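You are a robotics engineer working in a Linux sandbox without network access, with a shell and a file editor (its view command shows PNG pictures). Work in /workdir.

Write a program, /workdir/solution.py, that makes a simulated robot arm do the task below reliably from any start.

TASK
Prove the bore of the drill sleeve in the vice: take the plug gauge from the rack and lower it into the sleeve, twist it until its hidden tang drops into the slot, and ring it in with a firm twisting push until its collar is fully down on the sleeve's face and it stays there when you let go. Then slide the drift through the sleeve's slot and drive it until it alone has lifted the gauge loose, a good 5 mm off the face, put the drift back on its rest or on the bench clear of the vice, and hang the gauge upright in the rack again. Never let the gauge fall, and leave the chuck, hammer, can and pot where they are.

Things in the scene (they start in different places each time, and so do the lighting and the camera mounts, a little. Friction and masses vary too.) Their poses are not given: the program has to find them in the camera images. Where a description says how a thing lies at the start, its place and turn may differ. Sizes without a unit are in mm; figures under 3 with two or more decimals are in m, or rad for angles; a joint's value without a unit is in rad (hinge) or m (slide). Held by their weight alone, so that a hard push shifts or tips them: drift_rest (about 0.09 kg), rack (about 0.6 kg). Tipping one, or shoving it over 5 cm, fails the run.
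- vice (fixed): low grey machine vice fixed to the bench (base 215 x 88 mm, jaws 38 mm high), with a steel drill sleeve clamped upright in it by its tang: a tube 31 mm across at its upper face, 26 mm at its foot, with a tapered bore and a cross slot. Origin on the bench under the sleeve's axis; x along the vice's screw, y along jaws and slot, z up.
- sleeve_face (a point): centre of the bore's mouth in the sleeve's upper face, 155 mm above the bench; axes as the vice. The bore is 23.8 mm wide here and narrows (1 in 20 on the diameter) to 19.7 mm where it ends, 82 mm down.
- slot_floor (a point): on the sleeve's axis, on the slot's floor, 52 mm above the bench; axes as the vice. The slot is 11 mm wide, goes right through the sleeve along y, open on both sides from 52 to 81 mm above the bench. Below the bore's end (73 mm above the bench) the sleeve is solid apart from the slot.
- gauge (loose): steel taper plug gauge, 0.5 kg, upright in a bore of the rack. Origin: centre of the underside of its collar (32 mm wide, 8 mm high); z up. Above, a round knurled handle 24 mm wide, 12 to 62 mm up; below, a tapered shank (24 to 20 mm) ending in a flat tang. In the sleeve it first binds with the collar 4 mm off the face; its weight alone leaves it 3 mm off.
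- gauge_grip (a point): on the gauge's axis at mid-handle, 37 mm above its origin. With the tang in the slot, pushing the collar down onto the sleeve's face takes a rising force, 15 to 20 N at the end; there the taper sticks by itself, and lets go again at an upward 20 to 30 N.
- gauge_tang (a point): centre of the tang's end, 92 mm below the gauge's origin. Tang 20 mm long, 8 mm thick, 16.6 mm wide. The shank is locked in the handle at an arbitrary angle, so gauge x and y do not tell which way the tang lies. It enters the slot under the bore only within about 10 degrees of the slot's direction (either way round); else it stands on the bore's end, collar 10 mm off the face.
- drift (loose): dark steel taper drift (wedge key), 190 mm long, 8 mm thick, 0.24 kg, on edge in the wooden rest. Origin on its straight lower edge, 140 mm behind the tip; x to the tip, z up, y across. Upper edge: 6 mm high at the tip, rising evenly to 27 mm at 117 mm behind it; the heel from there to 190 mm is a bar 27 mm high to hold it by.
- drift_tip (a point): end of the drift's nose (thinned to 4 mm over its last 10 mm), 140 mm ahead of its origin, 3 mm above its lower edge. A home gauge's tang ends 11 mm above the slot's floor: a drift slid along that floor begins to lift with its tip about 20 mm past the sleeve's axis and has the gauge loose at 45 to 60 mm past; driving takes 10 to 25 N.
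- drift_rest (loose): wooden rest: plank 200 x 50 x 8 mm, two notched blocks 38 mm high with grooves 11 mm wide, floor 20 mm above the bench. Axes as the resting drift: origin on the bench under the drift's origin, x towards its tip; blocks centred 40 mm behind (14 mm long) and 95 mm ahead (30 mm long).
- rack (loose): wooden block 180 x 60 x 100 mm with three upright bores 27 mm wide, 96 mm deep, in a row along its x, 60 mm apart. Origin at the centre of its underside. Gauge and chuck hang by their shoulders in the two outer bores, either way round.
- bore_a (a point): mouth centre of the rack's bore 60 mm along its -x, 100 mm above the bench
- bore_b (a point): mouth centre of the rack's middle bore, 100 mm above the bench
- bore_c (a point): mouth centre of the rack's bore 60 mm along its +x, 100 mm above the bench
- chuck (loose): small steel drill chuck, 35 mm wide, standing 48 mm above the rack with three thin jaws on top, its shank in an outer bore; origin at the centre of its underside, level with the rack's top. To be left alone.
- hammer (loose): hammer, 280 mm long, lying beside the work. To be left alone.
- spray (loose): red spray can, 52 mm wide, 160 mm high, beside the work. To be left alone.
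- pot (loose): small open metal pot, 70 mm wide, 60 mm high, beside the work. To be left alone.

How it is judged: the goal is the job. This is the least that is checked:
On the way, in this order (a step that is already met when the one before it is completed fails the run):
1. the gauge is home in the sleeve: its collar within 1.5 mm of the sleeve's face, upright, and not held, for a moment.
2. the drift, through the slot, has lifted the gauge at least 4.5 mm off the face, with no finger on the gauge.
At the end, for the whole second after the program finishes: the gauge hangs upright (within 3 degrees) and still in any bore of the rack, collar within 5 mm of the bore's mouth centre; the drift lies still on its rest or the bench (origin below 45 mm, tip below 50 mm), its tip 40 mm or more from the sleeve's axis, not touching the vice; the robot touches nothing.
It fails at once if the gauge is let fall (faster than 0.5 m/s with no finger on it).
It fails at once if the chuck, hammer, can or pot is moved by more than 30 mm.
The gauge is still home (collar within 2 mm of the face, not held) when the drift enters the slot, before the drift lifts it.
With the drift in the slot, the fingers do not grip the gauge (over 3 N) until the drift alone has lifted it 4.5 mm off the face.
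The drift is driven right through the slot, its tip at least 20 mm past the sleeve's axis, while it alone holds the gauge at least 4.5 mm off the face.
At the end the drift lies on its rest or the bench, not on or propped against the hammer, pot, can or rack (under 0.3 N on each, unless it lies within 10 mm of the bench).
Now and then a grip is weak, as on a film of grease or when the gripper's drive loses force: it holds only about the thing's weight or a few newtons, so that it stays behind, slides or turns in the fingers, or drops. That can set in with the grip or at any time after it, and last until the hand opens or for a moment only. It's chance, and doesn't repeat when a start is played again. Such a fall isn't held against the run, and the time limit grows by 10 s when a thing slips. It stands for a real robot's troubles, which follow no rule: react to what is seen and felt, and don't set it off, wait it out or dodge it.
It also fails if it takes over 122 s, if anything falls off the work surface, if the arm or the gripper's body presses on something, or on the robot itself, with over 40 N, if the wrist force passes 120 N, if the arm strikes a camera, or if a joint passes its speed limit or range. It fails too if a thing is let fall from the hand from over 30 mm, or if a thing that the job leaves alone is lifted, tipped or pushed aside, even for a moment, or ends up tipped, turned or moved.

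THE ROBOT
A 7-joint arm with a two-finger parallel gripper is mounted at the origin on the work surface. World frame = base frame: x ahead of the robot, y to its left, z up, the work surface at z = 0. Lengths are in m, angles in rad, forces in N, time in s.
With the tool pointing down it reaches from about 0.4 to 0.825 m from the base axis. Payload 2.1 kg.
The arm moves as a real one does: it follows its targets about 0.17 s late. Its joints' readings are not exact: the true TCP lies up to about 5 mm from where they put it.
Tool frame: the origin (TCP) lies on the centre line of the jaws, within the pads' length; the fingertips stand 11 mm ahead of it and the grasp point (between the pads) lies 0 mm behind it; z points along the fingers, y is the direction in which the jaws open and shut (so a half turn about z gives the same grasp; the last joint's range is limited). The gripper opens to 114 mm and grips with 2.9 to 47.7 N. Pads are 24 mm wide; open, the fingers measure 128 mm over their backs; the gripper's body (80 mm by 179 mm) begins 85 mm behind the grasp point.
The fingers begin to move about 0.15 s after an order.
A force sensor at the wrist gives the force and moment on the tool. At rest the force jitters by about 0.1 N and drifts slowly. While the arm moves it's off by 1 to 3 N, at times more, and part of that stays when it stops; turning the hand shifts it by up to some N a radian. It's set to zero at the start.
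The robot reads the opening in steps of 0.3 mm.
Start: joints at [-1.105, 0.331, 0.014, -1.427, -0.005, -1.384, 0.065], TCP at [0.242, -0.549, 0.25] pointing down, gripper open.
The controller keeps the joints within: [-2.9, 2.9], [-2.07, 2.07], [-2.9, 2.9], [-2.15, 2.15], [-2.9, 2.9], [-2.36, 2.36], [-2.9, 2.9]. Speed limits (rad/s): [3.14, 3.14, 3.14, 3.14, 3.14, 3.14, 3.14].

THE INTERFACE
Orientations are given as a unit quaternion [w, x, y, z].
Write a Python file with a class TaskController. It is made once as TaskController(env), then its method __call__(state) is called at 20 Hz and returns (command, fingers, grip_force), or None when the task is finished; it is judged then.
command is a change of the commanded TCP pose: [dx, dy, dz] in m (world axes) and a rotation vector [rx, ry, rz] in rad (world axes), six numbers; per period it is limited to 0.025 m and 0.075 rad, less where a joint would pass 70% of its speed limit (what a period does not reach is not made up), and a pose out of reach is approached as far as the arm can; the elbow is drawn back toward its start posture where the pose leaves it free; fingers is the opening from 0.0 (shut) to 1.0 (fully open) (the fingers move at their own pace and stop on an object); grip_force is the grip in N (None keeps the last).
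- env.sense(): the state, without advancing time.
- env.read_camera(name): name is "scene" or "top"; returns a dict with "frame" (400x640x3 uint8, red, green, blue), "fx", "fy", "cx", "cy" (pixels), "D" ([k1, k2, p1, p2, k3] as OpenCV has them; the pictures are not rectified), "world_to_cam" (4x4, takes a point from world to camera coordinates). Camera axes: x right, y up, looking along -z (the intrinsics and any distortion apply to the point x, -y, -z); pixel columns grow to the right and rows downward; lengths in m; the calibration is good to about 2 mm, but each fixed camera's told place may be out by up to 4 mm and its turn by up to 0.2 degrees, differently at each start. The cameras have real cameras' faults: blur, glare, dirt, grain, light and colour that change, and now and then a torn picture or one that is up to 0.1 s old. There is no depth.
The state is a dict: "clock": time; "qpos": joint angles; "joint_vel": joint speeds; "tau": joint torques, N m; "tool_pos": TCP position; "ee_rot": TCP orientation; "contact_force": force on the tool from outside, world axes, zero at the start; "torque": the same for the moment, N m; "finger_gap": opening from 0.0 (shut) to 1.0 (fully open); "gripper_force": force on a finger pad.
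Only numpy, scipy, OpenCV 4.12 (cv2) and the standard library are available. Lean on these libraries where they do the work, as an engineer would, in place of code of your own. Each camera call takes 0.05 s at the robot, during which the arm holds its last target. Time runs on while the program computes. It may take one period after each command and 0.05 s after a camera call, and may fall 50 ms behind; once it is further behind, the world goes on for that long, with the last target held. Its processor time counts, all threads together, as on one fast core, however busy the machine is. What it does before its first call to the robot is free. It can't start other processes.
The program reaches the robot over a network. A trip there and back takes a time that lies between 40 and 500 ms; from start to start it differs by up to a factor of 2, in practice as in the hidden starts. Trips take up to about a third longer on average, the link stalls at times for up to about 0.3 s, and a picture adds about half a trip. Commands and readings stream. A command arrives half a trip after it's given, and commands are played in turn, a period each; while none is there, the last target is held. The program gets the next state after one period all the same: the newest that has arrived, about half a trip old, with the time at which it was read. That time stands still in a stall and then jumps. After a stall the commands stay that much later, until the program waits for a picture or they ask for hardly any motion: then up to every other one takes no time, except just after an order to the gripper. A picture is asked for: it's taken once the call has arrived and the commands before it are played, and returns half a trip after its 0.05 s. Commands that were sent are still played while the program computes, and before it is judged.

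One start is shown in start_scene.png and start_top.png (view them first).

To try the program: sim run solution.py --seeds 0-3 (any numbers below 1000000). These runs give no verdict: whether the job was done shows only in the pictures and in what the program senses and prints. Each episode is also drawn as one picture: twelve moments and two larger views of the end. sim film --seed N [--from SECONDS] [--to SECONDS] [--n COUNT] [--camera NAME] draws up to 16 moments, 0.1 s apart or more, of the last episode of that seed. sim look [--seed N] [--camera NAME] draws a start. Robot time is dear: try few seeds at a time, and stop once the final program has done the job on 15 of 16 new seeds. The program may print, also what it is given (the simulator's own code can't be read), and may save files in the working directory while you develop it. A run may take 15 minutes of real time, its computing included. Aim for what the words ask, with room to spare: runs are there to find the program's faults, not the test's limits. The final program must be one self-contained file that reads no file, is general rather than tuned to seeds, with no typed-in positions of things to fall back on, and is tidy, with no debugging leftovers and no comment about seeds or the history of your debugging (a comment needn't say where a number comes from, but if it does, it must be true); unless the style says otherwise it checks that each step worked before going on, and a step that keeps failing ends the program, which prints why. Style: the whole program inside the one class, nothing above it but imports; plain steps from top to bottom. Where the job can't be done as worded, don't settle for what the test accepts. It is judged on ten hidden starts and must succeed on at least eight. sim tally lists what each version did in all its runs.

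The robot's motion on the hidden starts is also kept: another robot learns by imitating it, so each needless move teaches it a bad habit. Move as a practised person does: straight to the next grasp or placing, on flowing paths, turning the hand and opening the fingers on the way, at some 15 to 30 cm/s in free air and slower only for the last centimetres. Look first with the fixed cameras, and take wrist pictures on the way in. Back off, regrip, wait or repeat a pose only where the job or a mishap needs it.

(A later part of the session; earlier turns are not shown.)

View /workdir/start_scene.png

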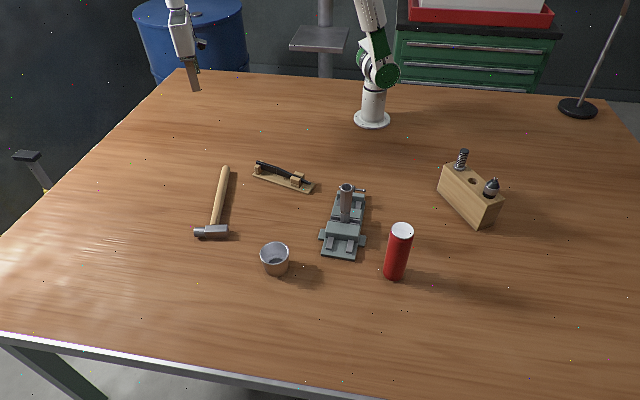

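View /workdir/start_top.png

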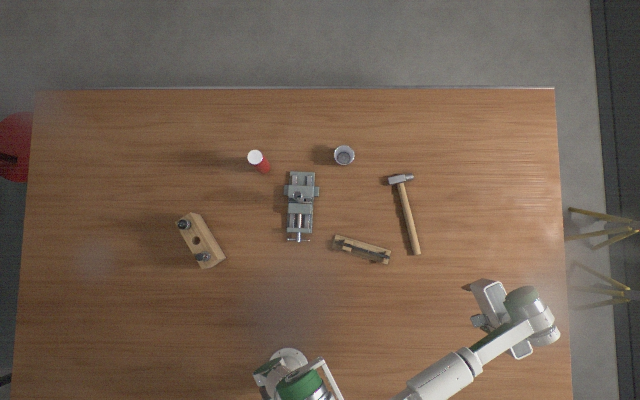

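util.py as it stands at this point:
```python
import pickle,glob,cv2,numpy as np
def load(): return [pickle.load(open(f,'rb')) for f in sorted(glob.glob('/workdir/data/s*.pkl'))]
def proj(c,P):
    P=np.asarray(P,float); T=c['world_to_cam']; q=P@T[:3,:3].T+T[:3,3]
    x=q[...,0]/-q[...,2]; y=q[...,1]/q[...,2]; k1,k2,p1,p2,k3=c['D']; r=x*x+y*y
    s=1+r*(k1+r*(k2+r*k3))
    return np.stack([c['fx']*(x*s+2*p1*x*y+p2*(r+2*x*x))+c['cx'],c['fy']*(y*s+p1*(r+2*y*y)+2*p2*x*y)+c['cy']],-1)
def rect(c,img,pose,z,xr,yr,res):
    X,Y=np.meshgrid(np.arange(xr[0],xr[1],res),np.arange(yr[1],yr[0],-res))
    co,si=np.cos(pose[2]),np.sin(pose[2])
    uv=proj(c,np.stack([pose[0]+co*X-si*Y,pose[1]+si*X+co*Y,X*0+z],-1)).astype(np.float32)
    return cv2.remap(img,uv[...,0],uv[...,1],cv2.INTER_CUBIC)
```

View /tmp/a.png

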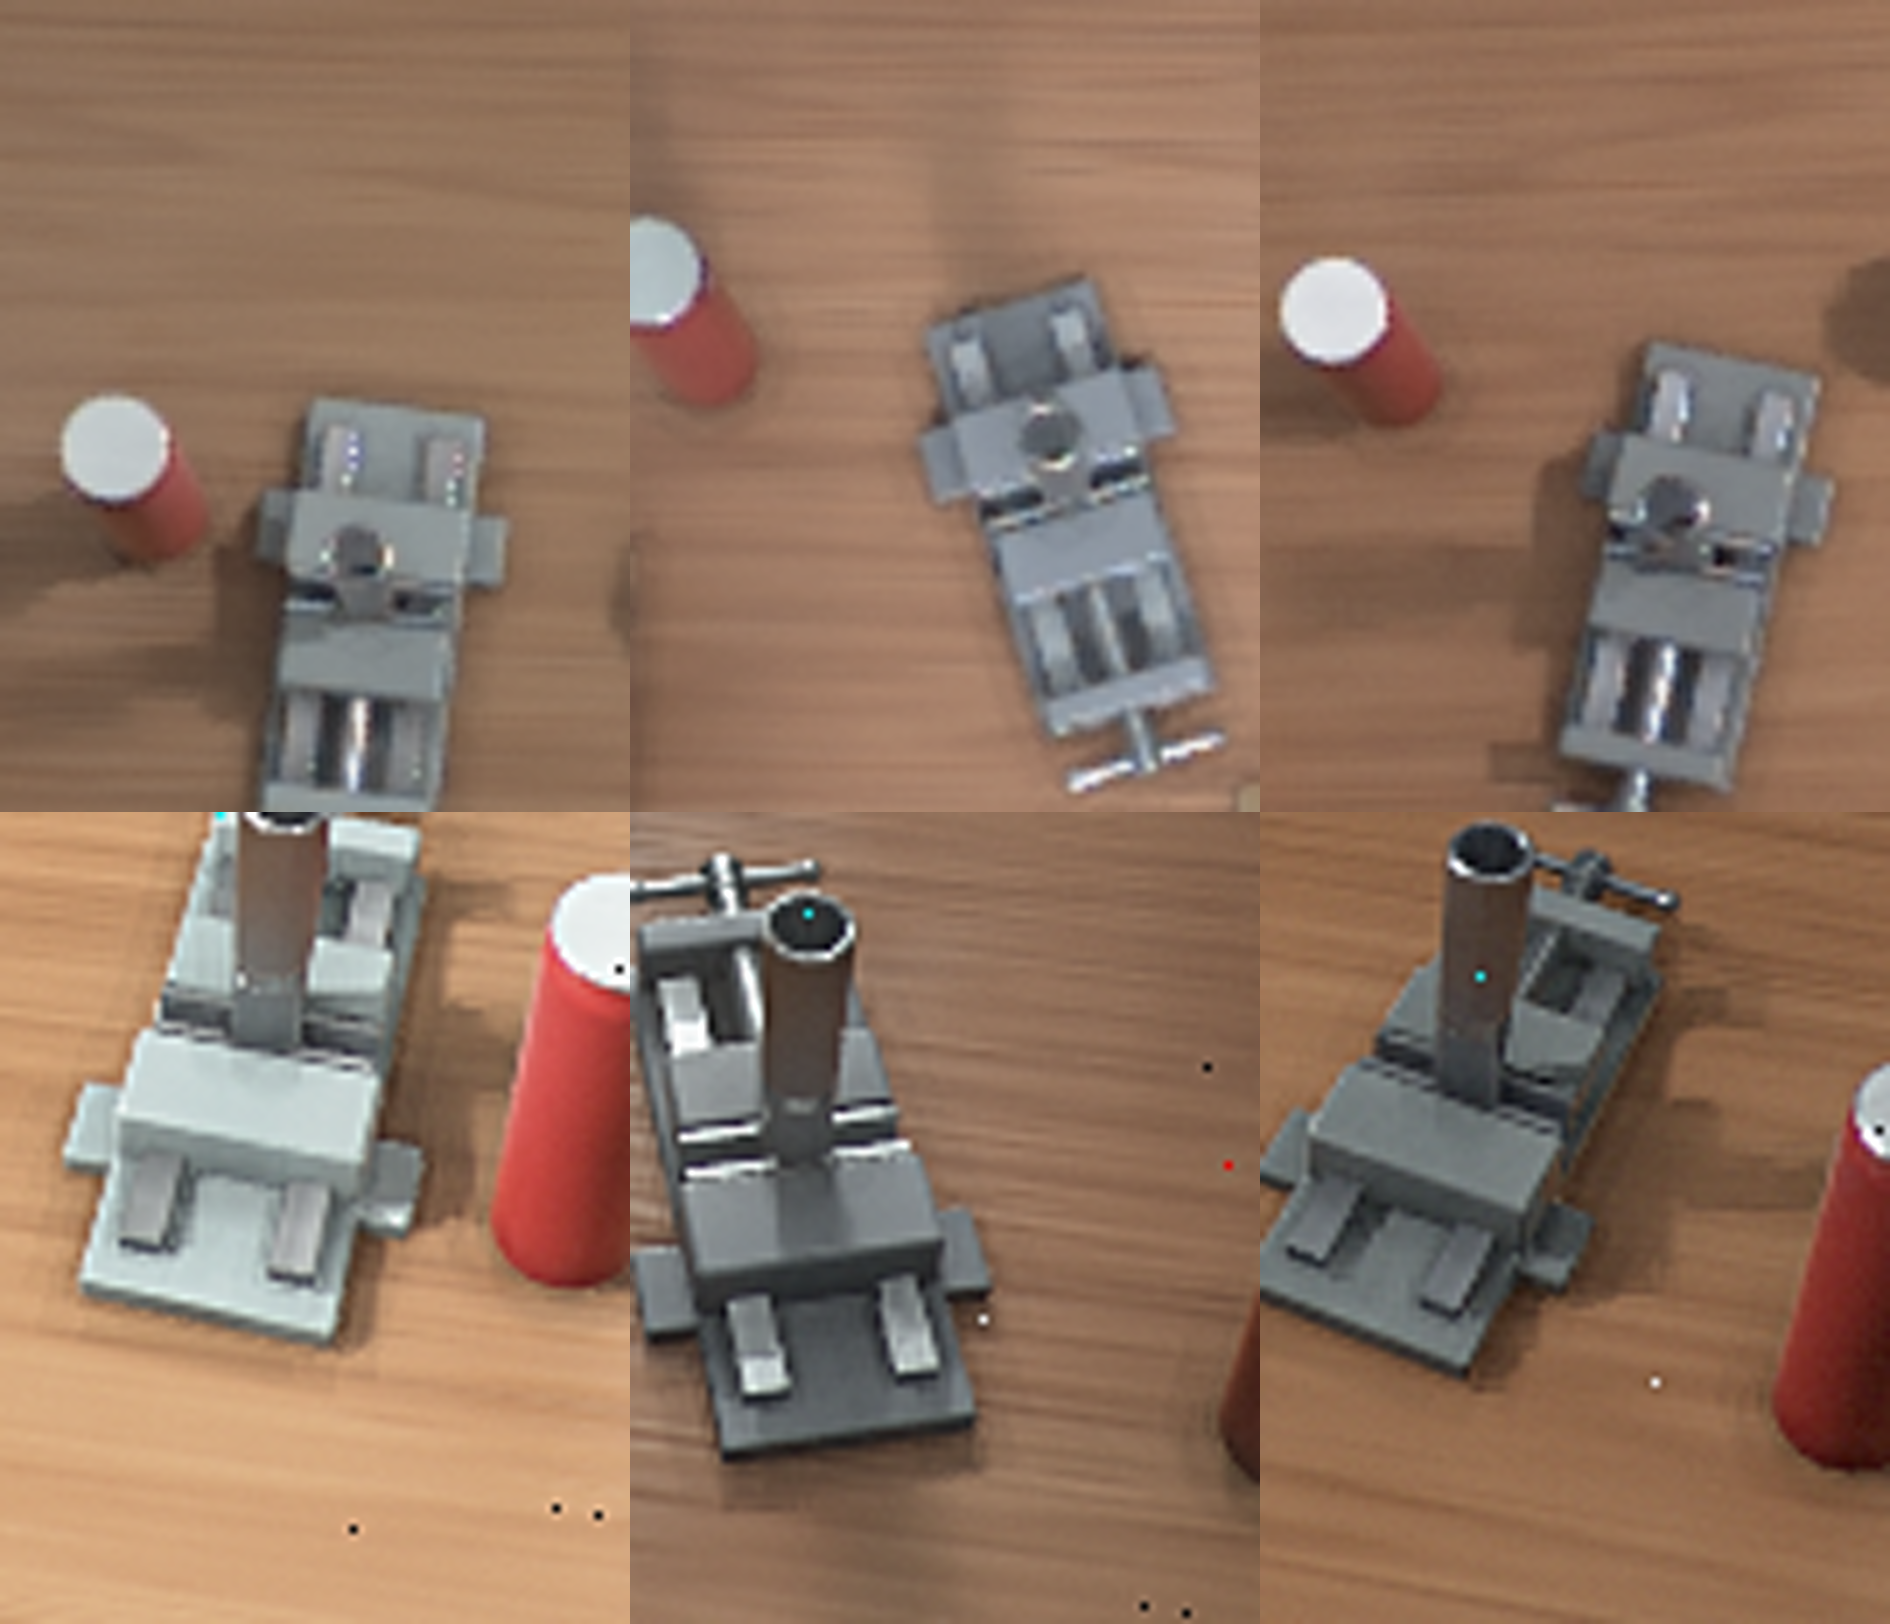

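```bash
cd /workdir; cat > vis.py <<'E'
import itertools, time
import numpy as np, cv2
from scipy.spatial import ConvexHull
from scipy.optimize import least_squares, minimize
from scipy.ndimage import map_coordinates
from util import *
def solid(v):
    v=np.asarray(v,float)/1000; h=ConvexHull(v); E=[]
    for f,(s,nb) in enumerate(zip(h.simplices,h.neighbors)):
        for k,g in enumerate(nb):
            c=h.equations[f,:3]@h.equations[g,:3]
            if g>f and c<0.9999: E.append((*np.delete(s,k),f,g,c<0.7))
    return v,h.equations,np.array(E,int)
def box(x0,x1,y0,y1,z0,z1): return solid(list(itertools.product((x0,x1),(y0,y1),(z0,z1))))
def cone(x,d0,d1,z0,z1):
    a=np.arange(24)*np.pi/12
    return solid([(x+d/2*np.cos(t),d/2*np.sin(t),z) for d,z in((d0,z0),(d1,z1)) for t in a])
def prism(xz,w): return solid([(x,y,z) for x,z in xz for y in (-w/2,w/2)])
def vice(p=None):
    p=p if p is not None else VP
    a,hb,j0,j1,wj,m0,m1,wm,e1,we,he,l0,l1,wl,hl,r1,ry0,ry1,hr=p
    return [box(a-215,a,-44,44,0,hb),box(j0,j1,-wj,wj,hb,38),box(m0,m1,-wm,wm,hb,38),box(a-215,e1,-we,we,hb,he),
      box(l0,l1,44,wl,0,hl),box(l0,l1,-wl,-44,0,hl),box(e1,r1,ry0,ry1,hb,hr),box(e1,r1,-ry1,-ry0,hb,hr),cone(0,26,31,38,155),cone(0,23.8,23.8,155,155.1)]
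VP=np.array([100,12,8,45,44,-45,-8,40,-100,40,38,20,55,60,10,88,18,32,18.])
def rack(): return [box(-90,90,-30,30,0,100),cone(0,27,27,100,100.1)]
def gauge(x,z=100): return [cone(x,32,32,z,z+8),cone(x,24,24,z+8,z+62)]
def chuck(x): return [cone(x,33,35,100,126),cone(x,35,14,126,142)]
def drift(): return [prism([(-50,20),(140,20),(140,26),(23,47),(-50,47)],8)]
RP=np.array([-55,18.])
def rest(p=None):
    a,w=p if p is not None else RP
    return [box(a,a+200,-25,25,0,8)]+[box(x0,x1,y0,y1,8,38) for x0,x1 in((-47,-33),(80,110)) for y0,y1 in((5.5,w),(-w,-5.5))]+drift()
def Rz(a): c,s=np.cos(a),np.sin(a); return np.array([[c,-s,0],[s,c,0],[0,0,1]])
def edges(model,eye,step=0.004):
    P=[];T=[]
    for v,eq,E in model:
        front=eq[:,:3]@eye+eq[:,3]>0
        a,b=front[E[:,2]],front[E[:,3]]
        for i,j in E[(a!=b)|(a&b&(E[:,4]>0)),:2]:
            d=v[j]-v[i];L=np.linalg.norm(d)
            if L<0.001: continue
            n=max(1,round(L/step)); P.append(v[i]+np.outer((np.arange(n)+.5)/n,d)); T.append(np.tile(d/L,(n,1)))
    P=np.vstack(P);T=np.vstack(T); keep=np.ones(len(P),bool)
    d=eye-P; d/=np.linalg.norm(d,axis=1)[:,None]
    for v,eq,E in model:
        den=d@eq[:,:3].T; t=-(P@eq[:,:3].T+eq[:,3]+2e-4)/np.where(den==0,1e-12,den)
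        lo=np.where(den<0,t,0).max(1); hi=np.where(den>=0,t,9).min(1)
        keep&=hi<=np.maximum(lo,0)
    return P[keep],T[keep]
def prep(shots):
    c=dict(shots[0]); im=np.mean([s['frame'] for s in shots],0).astype(np.float32)
    med=cv2.medianBlur(im,3); hot=(np.abs(im-med).max(2)>45)&((im.max(2)<4)|(im.max(2)>251))
    im[hot]=med[hot]; c['im']=im
    L=np.log(cv2.GaussianBlur(im,(0,0),0.6)+25)
    ch=cv2.GaussianBlur(L,(0,0),0.6)
    F=np.dstack([L.mean(2),2.5*(ch[...,0]-ch[...,1]),1.5*(ch[...,1]-ch[...,2])])
    gx=cv2.Scharr(F,-1,1,0)/32; gy=cv2.Scharr(F,-1,0,1)/32
    c['J']=np.dstack([(gx*gx).sum(2),(gx*gy).sum(2),(gy*gy).sum(2)]); c['F']=F; c['g']=np.dstack([gx,gy])
    c['eye']=np.linalg.inv(c['world_to_cam'])[:3,3]
    return c
def place(P,pose): return P@Rz(pose[2]).T+[pose[0],pose[1],0]
def view(c,model,pose,step=0.004):
    P,T=edges(model,(c['eye']-[pose[0],pose[1],0])@Rz(pose[2]),step)
    uv=proj(c,place(P,pose)); t=proj(c,place(P+T*1e-3,pose))-uv
    n=t[:,::-1]*[1,-1]; l=np.linalg.norm(n,axis=1); 
    return P,uv,n/l[:,None],l/l.max()
def omap(c):
    J=c['J']; a=J[...,0]-J[...,2]; b=2*J[...,1]; s=J[...,0]+J[...,2]+0.05**2
    return a/s,b/s
def coarse(c,model,yaws,area=((0.3,0.9),(-0.5,0.5))):
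    A,B=omap(c); res=[]
    cen=np.mean(area,1)
    # local templates in tiles
    for yaw in yaws:
        pass
def fit(c,model,pose,reach=(3,2,1.5),ret=False):
    pose=np.array(pose,float)
    for r in reach:
        P,uv,n,w=view(c,model,pose)
        s=np.arange(-r,r+.01,.25); q=(uv[:,None]+n[:,None]*s[:,None]).astype(np.float32)
        g=np.dstack([cv2.remap(np.ascontiguousarray(c['g'][...,k:k+3]),q[...,0],q[...,1],cv2.INTER_CUBIC) for k in (0,3)])
        m=((g[...,:3]*n[:,None,:1]+g[...,3:]*n[:,None,1:])**2).sum(2)**.5
        peak=np.zeros_like(m,bool); peak[:,1:-1]=(m[:,1:-1]>m[:,:-2])&(m[:,1:-1]>=m[:,2:])
        sc=peak*m*np.exp(-.5*(s/r*1.3)**2); k=sc.argmax(1); i=np.arange(len(k)); st=sc[i,k]
        k=k.clip(1,len(s)-2); a,b,d=m[i,k-1],m[i,k],m[i,k+1]
        off=s[k]+.125*np.clip((a-d)/(a-2*b+d-1e-9),-1,1)
        wt=np.sqrt(w*st**2/(st**2+.04**2))
        f=lambda p:wt*(((proj(c,place(P,p))-uv)*n).sum(1)-off)
        pose=least_squares(f,pose,loss='cauchy',f_scale=.4,x_scale=[.003,.003,.03]).x
    res=f(pose)/np.maximum(wt,1e-6)
    q=(wt**2*np.exp(-.5*(res/.5)**2)).sum()/w.sum()
    return pose,q
def score(c,model,pose):
    P,uv,n,w=view(c,model,pose); A,B=omap(c)
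    return ((map_coordinates(A,uv.T[::-1],order=1)*(n[:,0]**2-n[:,1]**2)+map_coordinates(B,uv.T[::-1],order=1)*2*n[:,0]*n[:,1])*w).sum()/w.sum()
def search(c,model,yaws,ncand=3):
    """plane-by-plane correlation in bench coordinates"""
    res=.003; xs=np.arange(.15,1.05,res); ys=np.arange(-.65,.65,res); pad=55
    X,Y=np.meshgrid(xs,ys,indexing='ij'); maps={}
    def plane(z):
        if z not in maps:
            uv=proj(c,np.dstack([X,Y,X*0+z*.01])).astype(np.float32)
            F=cv2.remap(c['F'],uv[...,0],uv[...,1],cv2.INTER_LINEAR)
            gx=cv2.Scharr(F,-1,0,1)/32; gy=cv2.Scharr(F,-1,1,0)/32
            xx,yy,xy=(gx*gx).sum(2),(gy*gy).sum(2),(gx*gy).sum(2); s=xx+yy+.04**2
            maps[z]=[cv2.GaussianBlur(m,(0,0),.8) for m in ((xx-yy)/s,2*xy/s)]
        return maps[z]
    P,T=edges(model,np.array([0,0,100.]),.008); h=np.abs(T[:,2])<.5; P,T=P[h],T[h]
    nx,ny=len(xs)-2*pad,len(ys)-2*pad; S=np.zeros((len(yaws),nx,ny),np.float32)
    for a,acc in zip(yaws,S):
        Q=P@Rz(a).T; ang=2*(np.arctan2(T[:,1],T[:,0])+a+np.pi/2)
        for (i,j),z,co,si in zip(np.round(Q[:,:2]/res).astype(int)+pad,np.round(Q[:,2]*100),np.cos(ang),np.sin(ang)):
            A,B=plane(z); acc+=cv2.addWeighted(A[i:i+nx,j:j+ny],co,B[i:i+nx,j:j+ny],si,0)
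    out=[]
    for _ in range(ncand):
        k,i,j=np.unravel_index(S.argmax(),S.shape); out.append((np.array([xs[i+pad],ys[j+pad],yaws[k]]),S[k,i,j]/len(P)))
        near=np.abs((yaws-yaws[k]+np.pi)%(2*np.pi)-np.pi)<.4
        S[near,max(i-4,0):i+5,max(j-4,0):j+5]=-1
    return out
def draw(c,items,z=6,half=(60,50)):
    model,pose=items; P,uv,n,w=view(c,model,pose,.002); u,v=uv.mean(0).astype(int); u0,v0=u-half[0],v-half[1]
    im=cv2.resize(c['im'][v0:v0+2*half[1],u0:u0+2*half[0],::-1].astype(np.uint8),None,fx=z,fy=z,interpolation=cv2.INTER_CUBIC)
    for p in (uv-[u0,v0]+.5)*z-.5: cv2.circle(im,tuple(np.round(p).astype(int)),1,(0,255,0),-1)
    return im
E
cat > t1.py <<'E'
from vis import *
cv2.setNumThreads(1)
D=load(); out=[]
for s,d in enumerate(D):
    c=prep(d['top']); sc=prep(d['scene']); r={}
    for nm,m,yaws in (('vice',vice(),np.radians(np.arange(0,360,6))),('rack',rack()+gauge(60)+gauge(-60),np.radians(np.arange(0,180,6))),('rest',rest(),np.radians(np.arange(0,360,6)))):
        t=time.time(); cand=search(c,m,yaws); t=time.time()-t
        p,q=fit(c,m,cand[0][0]); p2,q2=fit(sc,m,p,(5,3,2,1.5))
        print(s,nm,'%.2fs'%t,[round(float(k[1]),2) for k in cand],(p*[1e3,1e3,57.3]).round(1),round(q,2),((p2-p)*[1e3,1e3,57.3]).round(1),round(q2,2))
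        r[nm]=(p,p2)
    out.append(r)
pickle.dump(out,open('/tmp/poses.pkl','wb'))
E
python3 t1.py
```

```text
0 vice 2.66s [0.37, 0.32, 0.25] [464.6  63.3 340.4] 0.53 [-5.4  0.2  0.3] 0.51
0 rack 0.43s [0.45, 0.26, 0.23] [592.  173.5 162.7] 0.59 [-1.4 -1.2 -0. ] 0.6
0 rest 0.84s [0.49, 0.46, 0.45] [ 636.1 -312.1   97.5] 0.7 [ 0.2 -0.4  0.3] 0.68
1 vice 1.31s [0.4, 0.36, 0.21] [666.7 -33.3  18. ] 0.6 [ 2.2 -5.4  0. ] 0.55
1 rack 0.52s [0.53, 0.5, 0.26] [546.1 211.3  -1.9] 0.67 [ 7.4 -4.3  0.1] 0.64
1 rest 0.75s [0.58, 0.52, 0.44] [ 502.2 -267.8   91.6] 0.75 [ 7.6 -3.4 -0. ] 0.72
2 vice 1.35s [0.35, 0.31, 0.24] [595.3 -24.3 343.4] 0.58 [-4.5  1.4  0.2] 0.53
2 rack 0.48s [0.44, 0.38, 0.24] [ 5.826e+02  2.194e+02 -4.000e-01] 0.6 [-6.8  0.4  0.4] 0.59
2 rest 0.78s [0.48, 0.48, 0.48] [ 520.7 -426.8   11.3] 0.37 [-0.5 -0.1 -0.6] 0.38
3 vice 1.55s [0.37, 0.32, 0.23] [510.  -27.4   3.4] 0.54 [2.7 3.  0.2] 0.56
3 rack 0.54s [0.46, 0.26, 0.24] [610.7 231.4  16. ] 0.65 [1.  1.6 0.4] 0.64
3 rest 0.77s [0.48, 0.48, 0.47] [ 616.7 -482.2  166.5] 0.39 [0.4 0.8 0. ] 0.29
4 vice 1.56s [0.39, 0.35, 0.24] [477.5  74.3 343.2] 0.55 [-7.7  1.3  0.1] 0.51
4 rack 0.43s [0.46, 0.28, 0.27] [500.2 186.1 164.7] 0.68 [-4.7  1.1 -0.3] 0.53
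4 rest 0.66s [0.52, 0.51, 0.51] [ 444.1 -399.8  354.4] 0.39 [ 3.4 -2.5  0.8] 0.26
5 vice 1.60s [0.33, 0.29, 0.2] [ 6.550e+02 -3.000e-01  3.514e+02] 0.56 [-4.6 -0.8  0.2] 0.54
5 rack 0.58s [0.47, 0.25, 0.25] [471.7 234.3  16.1] 0.65 [-1.7 -1.7  0.4] 0.62
5 rest 0.79s [0.48, 0.42, 0.41] [ 472.7 -274.9   70. ] 0.74 [ 0.9 -2.3  0.1] 0.65
6 vice 1.49s [0.39, 0.34, 0.22] [506.2 -22.4 355. ] 0.57 [-6.3 -1.1  0.1] 0.55
6 rack 0.43s [0.48, 0.31, 0.25] [485.2 158.7   2.4] 0.65 [-1.9 -1.6  0. ] 0.61
6 rest 0.69s [0.49, 0.44, 0.4] [ 630.5 -255.1   93.1] 0.7 [ 0.7 -2.   0.6] 0.63
7 vice 1.30s [0.37, 0.33, 0.24] [572.1  39.8 349.1] 0.57 [-1.9  3.6 -0.2] 0.54
7 rack 0.37s [0.42, 0.41, 0.27] [551.9 297.   -1.7] 0.64 [0.8 3.6 0.2] 0.63
7 rest 0.54s [0.54, 0.49, 0.49] [ 458.  -227.2   94.6] 0.74 [-1.1  3.5  0.1] 0.71
8 vice 0.97s [0.38, 0.33, 0.26] [471.9   7.6  11.4] 0.56 [5.8 1.  0.5] 0.49
8 rack 0.36s [0.5, 0.32, 0.25] [631.3 129.6 163.4] 0.63 [ 6.5 -0.3  0.2] 0.56
8 rest 0.50s [0.52, 0.52, 0.52] [ 561.  -363.6  193.1] 0.45 [-3.4 -1.6 -0.6] 0.4
9 vice 0.94s [0.37, 0.34, 0.18] [642.  -54.1  11.3] 0.58 [-4.4 -1.4 -0.2] 0.57
9 rack 0.35s [0.45, 0.25, 0.24] [571.1 170.    5. ] 0.58 [-6.4 -1.6  0.6] 0.53
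9 rest 0.52s [0.45, 0.44, 0.43] [ 555.  -449.   175.9] 0.28 [ 4.5 -0.5  0.5] 0.32
10 vice 0.96s [0.36, 0.31, 0.26] [595.  -51.  345.8] 0.59 [1.6 2.1 0.1] 0.5
10 rack 0.35s [0.48, 0.26, 0.25] [458.7 254.7  16.6] 0.62 [3.9 1.  0.5] 0.65
10 rest 0.51s [0.54, 0.48, 0.48] [ 415.6 -354.9   95.4] 0.77 [ 5.2  1.6 -0.1] 0.71
11 vice 0.92s [0.37, 0.33, 0.22] [652.7  -5.6 341.1] 0.53 [-0.2 -2.2  0.2] 0.5
11 rack 0.32s [0.41, 0.25, 0.24] [540.3 326.7  21.6] 0.61 [ 2.7 -4.2  0.4] 0.6
11 rest 0.45s [0.41, 0.41, 0.41] [ 446.8 -459.5   14.3] 0.26 [-2.9 -5.2 -0.7] 0.31
12 vice 1.10s [0.38, 0.34, 0.25] [552.8  62.3 347.3] 0.58 [ 1.5 -4.  -0.2] 0.51
12 rack 0.55s [0.41, 0.24, 0.23] [428.2 299.1  15.8] 0.61 [ 6.8 -6.3  0.3] 0.61
12 rest 0.49s [0.55, 0.48, 0.43] [ 561.5 -259.5   84.6] 0.72 [ 5.2 -3.7  0.1] 0.63
13 vice 1.18s [0.33, 0.3, 0.22] [604.8  99.6 350.5] 0.55 [-4.7 -4.8 -0.2] 0.54
13 rack 0.42s [0.43, 0.27, 0.24] [566.6 239.9 167.3] 0.62 [-5.4 -5.4  0.3] 0.61
13 rest 0.45s [0.47, 0.39, 0.38] [ 507.4 -139.4   91.6] 0.71 [-5.4 -3.1 -0.2] 0.72
14 vice 0.74s [0.35, 0.31, 0.18] [521.   33.2  14.6] 0.58 [ 1.1 -0.2 -0.2] 0.56
14 rack 0.27s [0.43, 0.3, 0.24] [471.  341.4  13.2] 0.62 [-2.1  0.2  0.3] 0.62
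14 rest 0.38s [0.52, 0.47, 0.42] [ 500.2 -373.3   82.7] 0.74 [0.  1.1 0.1] 0.69
15 vice 0.75s [0.41, 0.36, 0.24] [651.5  11.8 341.9] 0.57 [ 1.   1.3 -0.2] 0.53
15 rack 0.29s [0.53, 0.25, 0.25] [507.3 162.3   9. ] 0.66 [ 1.6  0.7 -0.2] 0.59
15 rest 0.41s [0.49, 0.42, 0.38] [ 623.8 -327.3   89.7] 0.68 [ 0.8  3.5 -0.5] 0.62
16 vice 0.78s [0.37, 0.32, 0.19] [484.2 -14.7 354. ] 0.57 [-0.1  7.  -0.1] 0.47
16 rack 0.30s [0.41, 0.24, 0.24] [555.9 286.8  19.8] 0.63 [ 9.   3.7 -0.1] 0.54
16 rest 0.52s [0.51, 0.46, 0.38] [ 536.2 -236.3  113.5] 0.71 [9.7 7.8 0. ] 0.63
17 vice 0.84s [0.41, 0.35, 0.24] [621.9 -26.3 354.5] 0.59 [ 4.4 -1.6  0.2] 0.51
17 rack 0.36s [0.53, 0.25, 0.25] [386.6 237.4 160.4] 0.6 [ 6.6 -3.6  0. ] 0.58
17 rest 0.53s [0.54, 0.47, 0.43] [ 447.6 -246.4   95.8] 0.73 [ 9.9 -1.9  0.2] 0.68
18 vice 1.27s [0.39, 0.33, 0.24] [439.  -63.5 343.3] 0.59 [5.5 2.9 0.3] 0.49
18 rack 0.40s [0.41, 0.34, 0.25] [548.4 320.9 172. ] 0.66 [4.  0.9 0.4] 0.65
18 rest 0.69s [0.53, 0.49, 0.48] [ 476.1 -330.6   76.1] 0.76 [5.9 2.9 0.1] 0.71
19 vice 1.03s [0.39, 0.33, 0.24] [444.8  48.5 342.5] 0.57 [-7.9 -0.6  0. ] 0.53
19 rack 0.43s [0.47, 0.26, 0.24] [533.8 269.7   5.6] 0.61 [-4.2 -1.2  0.3] 0.65
19 rest 0.64s [0.49, 0.43, 0.41] [ 555.  -268.1   92.4] 0.7 [-5.5 -2.  -0.3] 0.72
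```

```bash
cd /workdir; cat > t2.py <<'E'
from vis import *
D=load(); R=pickle.load(open('/tmp/poses.pkl','rb'))
C=[(prep(d['top']),prep(d['scene'])) for d in D]
rows=[]
for s in (1,10,17):
    rows.append(np.hstack([draw(C[s][1],(m,R[s][nm][1]),6,(50,50)) for nm,m in (('vice',vice()),('rack',rack()+gauge(60)+gauge(-60)),('rest',rest()))]))
cv2.imwrite('/tmp/a.png',np.vstack(rows))
rows=[]
def grid(im,xr,yr,res):
    im=np.ascontiguousarray(im[...,::-1].clip(0,255).astype(np.uint8))
    for x in range(int(xr[0]*1000),int(xr[1]*1000),10):
        u=int((x/1000-xr[0])/res); cv2.line(im,(u,0),(u,14 if x%50==0 else 6),(0,255,0)); 
        if x%50==0: cv2.putText(im,str(x),(u,28),0,.4,(0,255,0))
    for y in range(int(yr[0]*1000),int(yr[1]*1000),10):
        v=int((yr[1]-y/1000)/res); cv2.line(im,(0,v),(14 if y%50==0 else 6,v),(0,255,0))
    return im
for z in (.012,.038):
    rows.append(np.hstack([grid(np.mean([rect(C[s][k],C[s][k]['im'],R[s]['vice'][k],z,(-.16,.12),(-.07,.07),.0003) for s in range(20)],0),(-.16,.12),(-.07,.07),.0003) for k in (0,1)]))
for z in (.008,.038):
    rows.append(np.hstack([grid(np.mean([rect(C[s][k],C[s][k]['im'],R[s]['rest'][k],z,(-.1,.18),(-.05,.05),.0003) for s in range(20) if s not in(2,3,4,8,9,11)],0),(-.1,.18),(-.05,.05),.0003) for k in (0,1)]))
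w=min(r.shape[1] for r in rows)
cv2.imwrite('/tmp/b.png',np.vstack([r[:,:w] for r in rows]))
E
python3 t2.py
```

View /tmp/a.png

View /tmp/b.png

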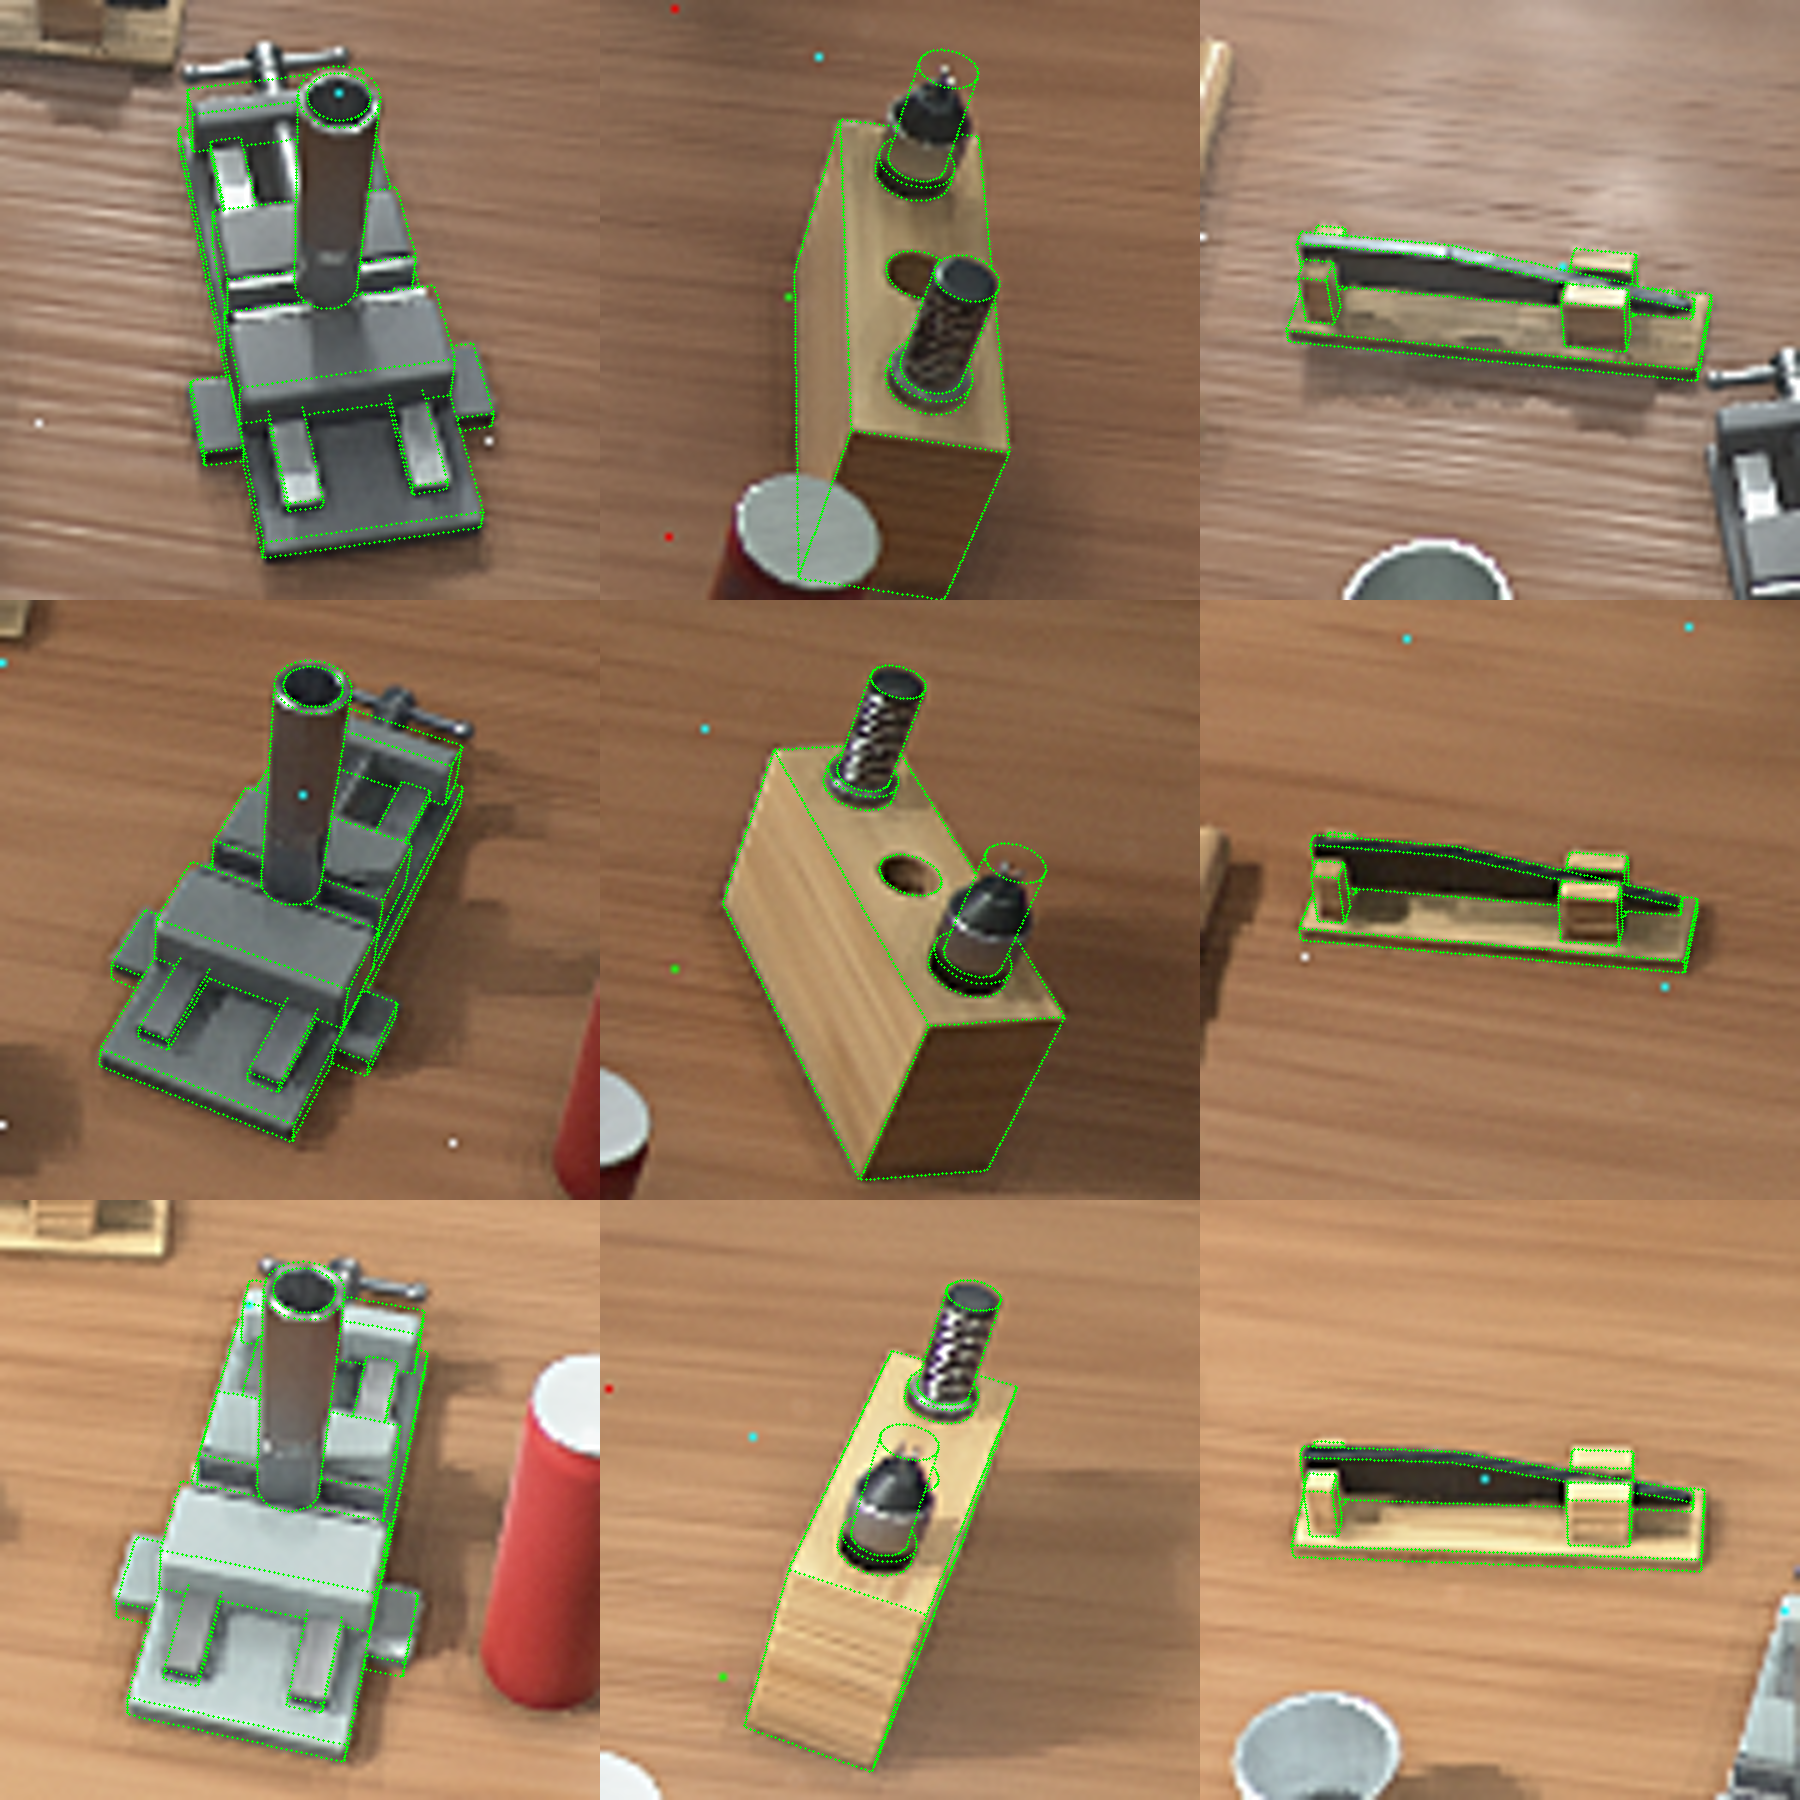

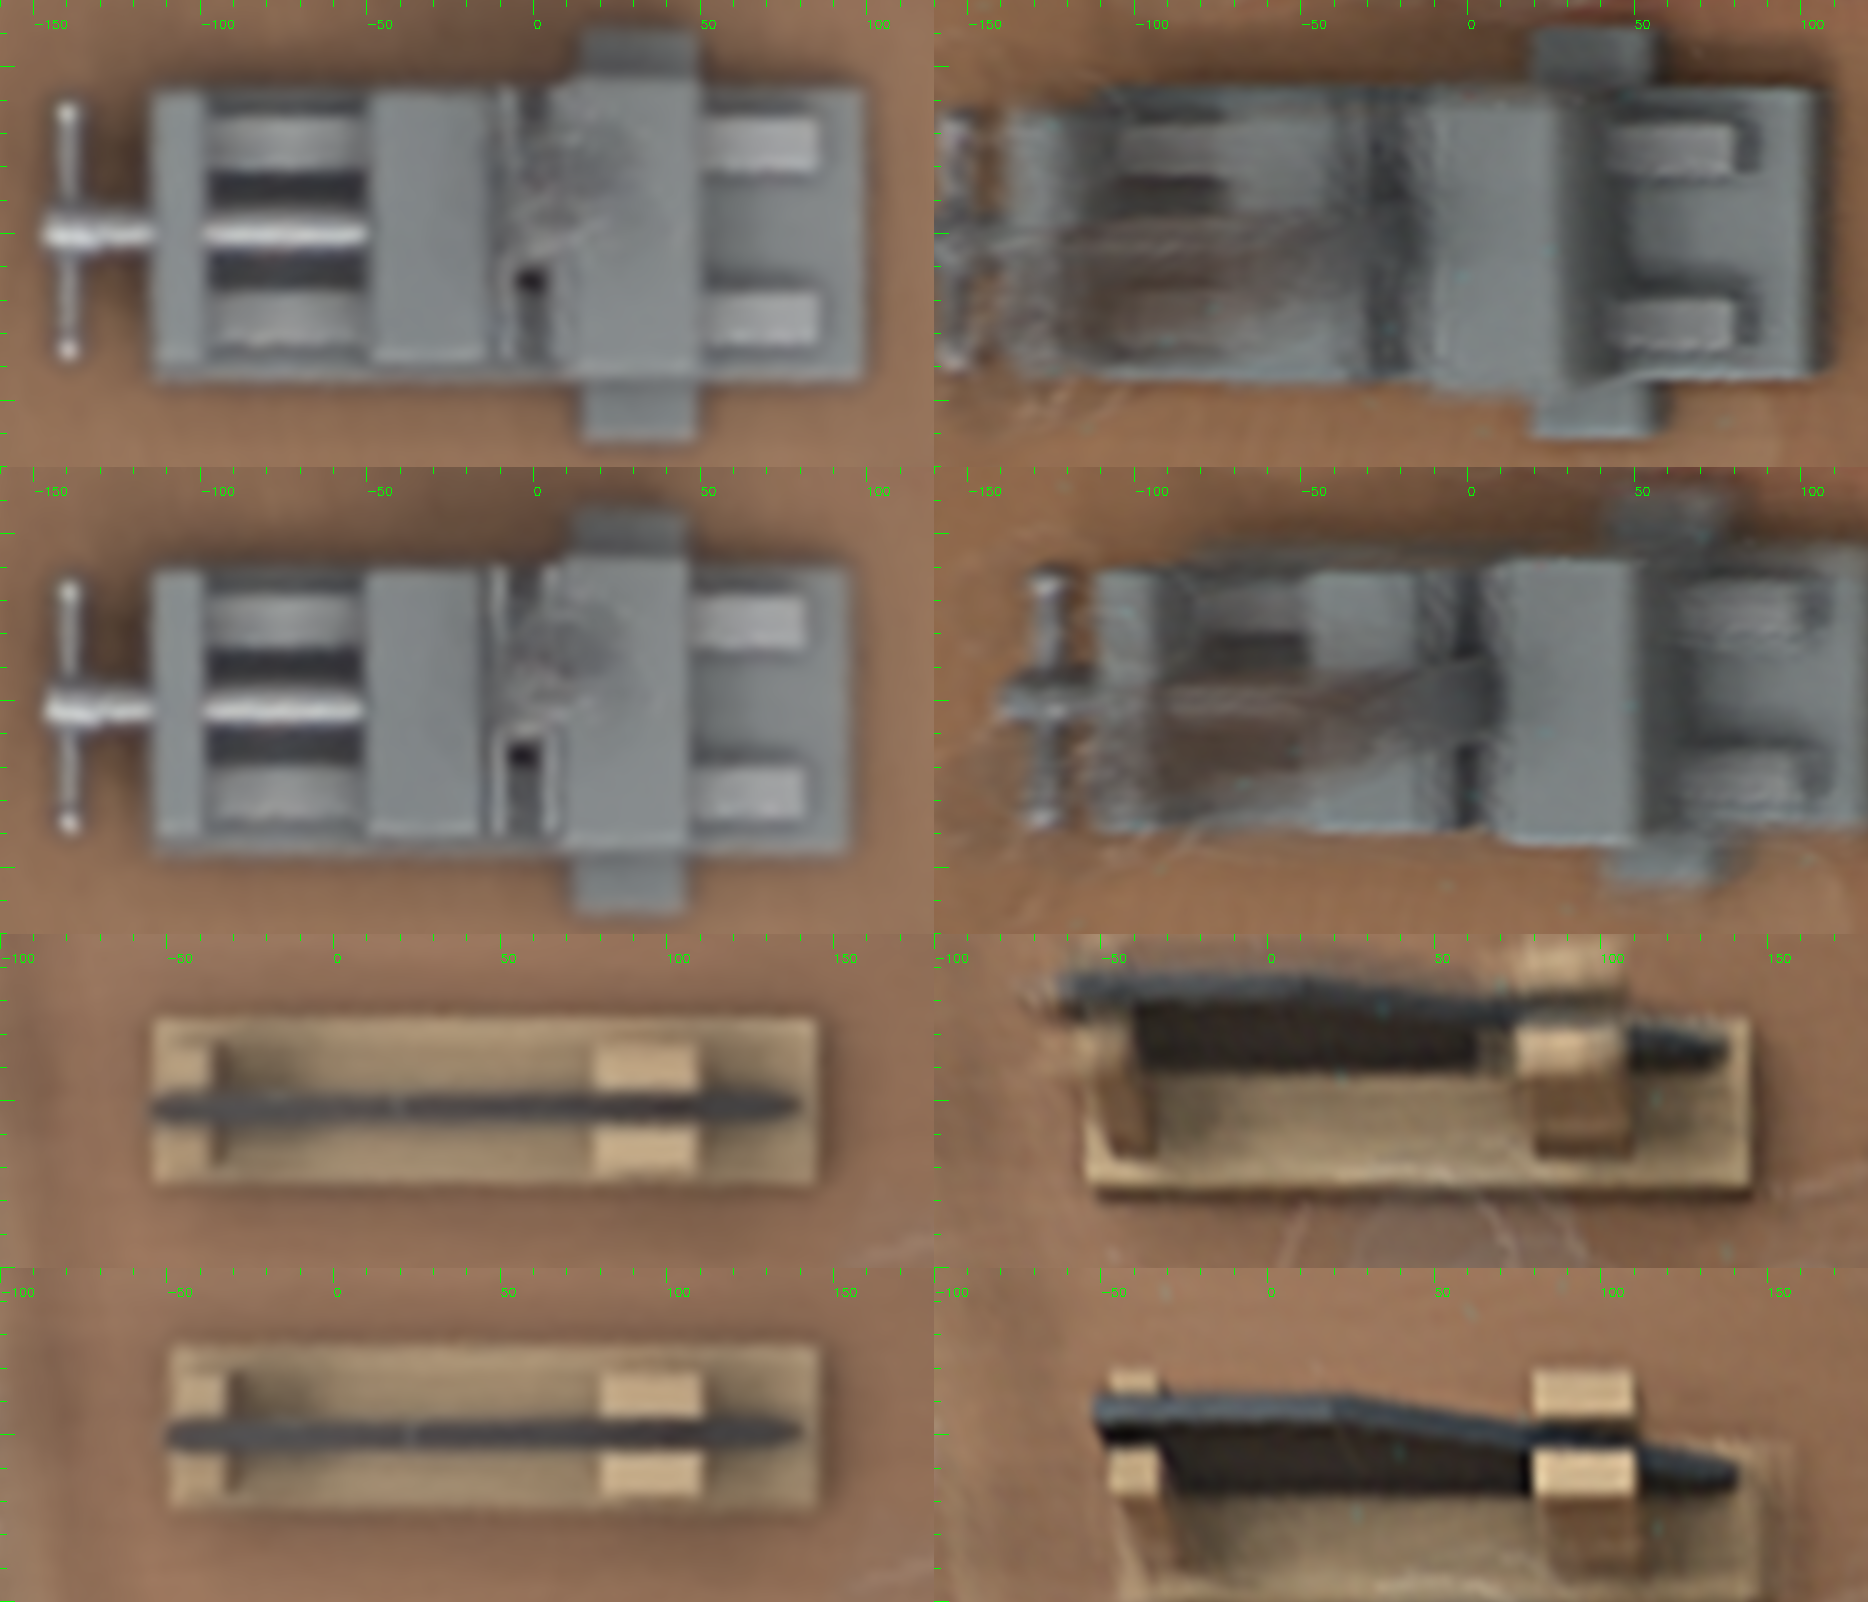

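```bash
cd /workdir; cat > t3.py <<'E'
import vis
from vis import *
D=load(); R=pickle.load(open('/tmp/poses.pkl','rb'))
C=[prep(d[n]) for d in D for n in('top','scene')]; poses=[R[s]['vice'][k].copy() for s in range(20) for k in (0,1)]
for k in range(0,40,2): poses[k][:2]-=Rz(poses[k][2])[:2,0]*.003
def vice2(p):
    a,hb,j0,j1,wj,m0,m1,wm,e1,we,he,l0,l1,wl,hl,r1,ry0,ry1,hr,e0,hj=p
    return [box(a-215,a,-44,44,0,hb),box(j0,j1,-wj,wj,hb,hj),box(m0,m1,-wm,wm,hb,hj),box(e0,e1,-we,we,hb,he),
      box(l0,l1,44,wl,0,hl),box(l0,l1,-wl,-44,0,hl),box(e1,r1,ry0,ry1,hb,hr),box(e1,r1,-ry1,-ry0,hb,hr),cone(0,26,31,38,155),cone(0,23.8,23.8,155,155.1)]
p=np.array([103,10,5,50,43,-48,-5,39,-95,39,36,18,53,62,8,90,17,35,16.,-111,38])
for it in range(6):
    m=vice2(p); ms=[vice2(p+np.eye(len(p))[k]*.01) for k in range(len(p))]
    V=np.vstack([s[0] for s in m]); dV=np.stack([(np.vstack([s[0] for s in mm])-V)/.01 for mm in ms],-1)
    base=np.cumsum([0]+[len(s[0]) for s in m]); E=np.vstack([s[2][:,:2]+b for s,b in zip(m,base)])
    H=np.eye(len(p))*1.;g=np.zeros(len(p));Q=[]
    for f,c in enumerate(C):
        poses[f],q=fit(c,m,poses[f],(2,1.5));Q.append(q);pose=poses[f]
        P,uv,n,w=view(c,m,pose)
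        a=V[E[:,0]];d=V[E[:,1]]-a; t=(((P[:,None]-a)*d).sum(2)/(d*d).sum(1)).clip(0,1); e=np.linalg.norm(a+t[...,None]*d-P[:,None],axis=2).argmin(1); t=t[np.arange(len(P)),e][:,None,None]
        dP=dV[E[e,0]]*(1-t)+dV[E[e,1]]*t
        r=1.5;s=np.arange(-r,r+.01,.125); q=(uv[:,None]+n[:,None]*s[:,None]).astype(np.float32)
        gg=np.dstack([cv2.remap(np.ascontiguousarray(c['g'][...,k:k+3]),q[...,0],q[...,1],cv2.INTER_CUBIC) for k in (0,3)])
        mm=((gg[...,:3]*n[:,None,:1]+gg[...,3:]*n[:,None,1:])**2).sum(2)**.5
        peak=np.zeros_like(mm,bool); peak[:,1:-1]=(mm[:,1:-1]>mm[:,:-2])&(mm[:,1:-1]>=mm[:,2:])
        sc=peak*mm*np.exp(-.5*(s/r*1.3)**2);off=s[sc.argmax(1)];st=sc.max(1);wt=w*st**2/(st**2+.04**2)/(1+(off/.7)**2)
        J=np.stack([((proj(c,place(P+dP[...,k]*.1,pose))-uv)*n).sum(1)/.1 for k in range(len(p))],1)
        K=np.stack([((proj(c,place(P,pose+np.eye(3)[k]*1e-4))-uv)*n).sum(1) for k in range(3)],1)
        sw=np.sqrt(wt)[:,None];J=J*sw;K=K*sw;o=off*sw[:,0];Pk=K@np.linalg.pinv(K);J=J-Pk@J;o=o-Pk@o
        H+=J.T@J;g+=J.T@o
    p=p+np.linalg.solve(H,g);print(np.round(p,1).tolist(),np.mean(Q))
print(np.round([(poses[2*s+1]-poses[2*s]-(R[s]['rack'][1]-R[s]['rack'][0]))*[1e3,1e3,0] for s in range(20)],1).T)
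E
python3 t3.py
```

```text
[102.8, 9.8, 4.9, 49.8, 43.2, -47.6, -4.6, 39.2, -96.1, 39.4, 35.5, 17.5, 52.8, 62.1, 7.7, 89.1, 18.0, 34.1, 14.6, -111.9, 36.4] 0.6218644758762852
[102.7, 9.7, 4.7, 49.6, 43.3, -47.5, -4.7, 39.4, -96.7, 39.5, 34.9, 17.2, 52.6, 62.2, 7.4, 88.5, 18.2, 33.7, 14.1, -112.3, 35.8] 0.6710854983241816
[102.6, 9.5, 4.6, 49.5, 43.4, -47.6, -4.9, 39.5, -97.0, 39.7, 34.6, 17.0, 52.4, 62.2, 7.1, 87.9, 18.3, 33.6, 14.2, -112.5, 35.5] 0.6768557970442839
[102.5, 9.3, 4.5, 49.3, 43.4, -47.7, -5.0, 39.6, -97.2, 39.7, 34.5, 16.8, 52.3, 62.2, 6.9, 87.4, 18.4, 33.5, 14.9, -112.7, 35.3] 0.6781757473282921
[102.4, 9.1, 4.3, 49.2, 43.4, -47.8, -5.2, 39.6, -97.3, 39.8, 34.3, 16.7, 52.2, 62.2, 6.8, 86.7, 18.4, 33.5, 16.1, -112.8, 35.2] 0.6807986172256616
[102.3, 9.0, 4.2, 49.1, 43.4, -47.9, -5.3, 39.7, -97.4, 39.8, 34.3, 16.6, 52.1, 62.2, 6.8, 86.4, 18.4, 33.5, 17.0, -112.9, 35.1] 0.686374080826184
[[-3.  -2.3 -0.4 -1.2 -2.8  0.5 -1.8 -3.5 -1.4 -0.9 -1.8 -0.7 -3.4 -2.3
  -0.1 -2.9 -0.9 -1.6 -0.3 -3.2]
 [-0.1  0.4  0.5  1.  -0.9 -0.  -0.3 -0.4  1.2 -0.1 -0.1  0.2  1.   0.6
  -0.7  0.1  2.1  1.4  1.  -0.7]
 [ 0.   0.  -0.  -0.   0.  -0.   0.  -0.   0.  -0.  -0.  -0.  -0.  -0.
  -0.  -0.   0.   0.  -0.  -0. ]]
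```

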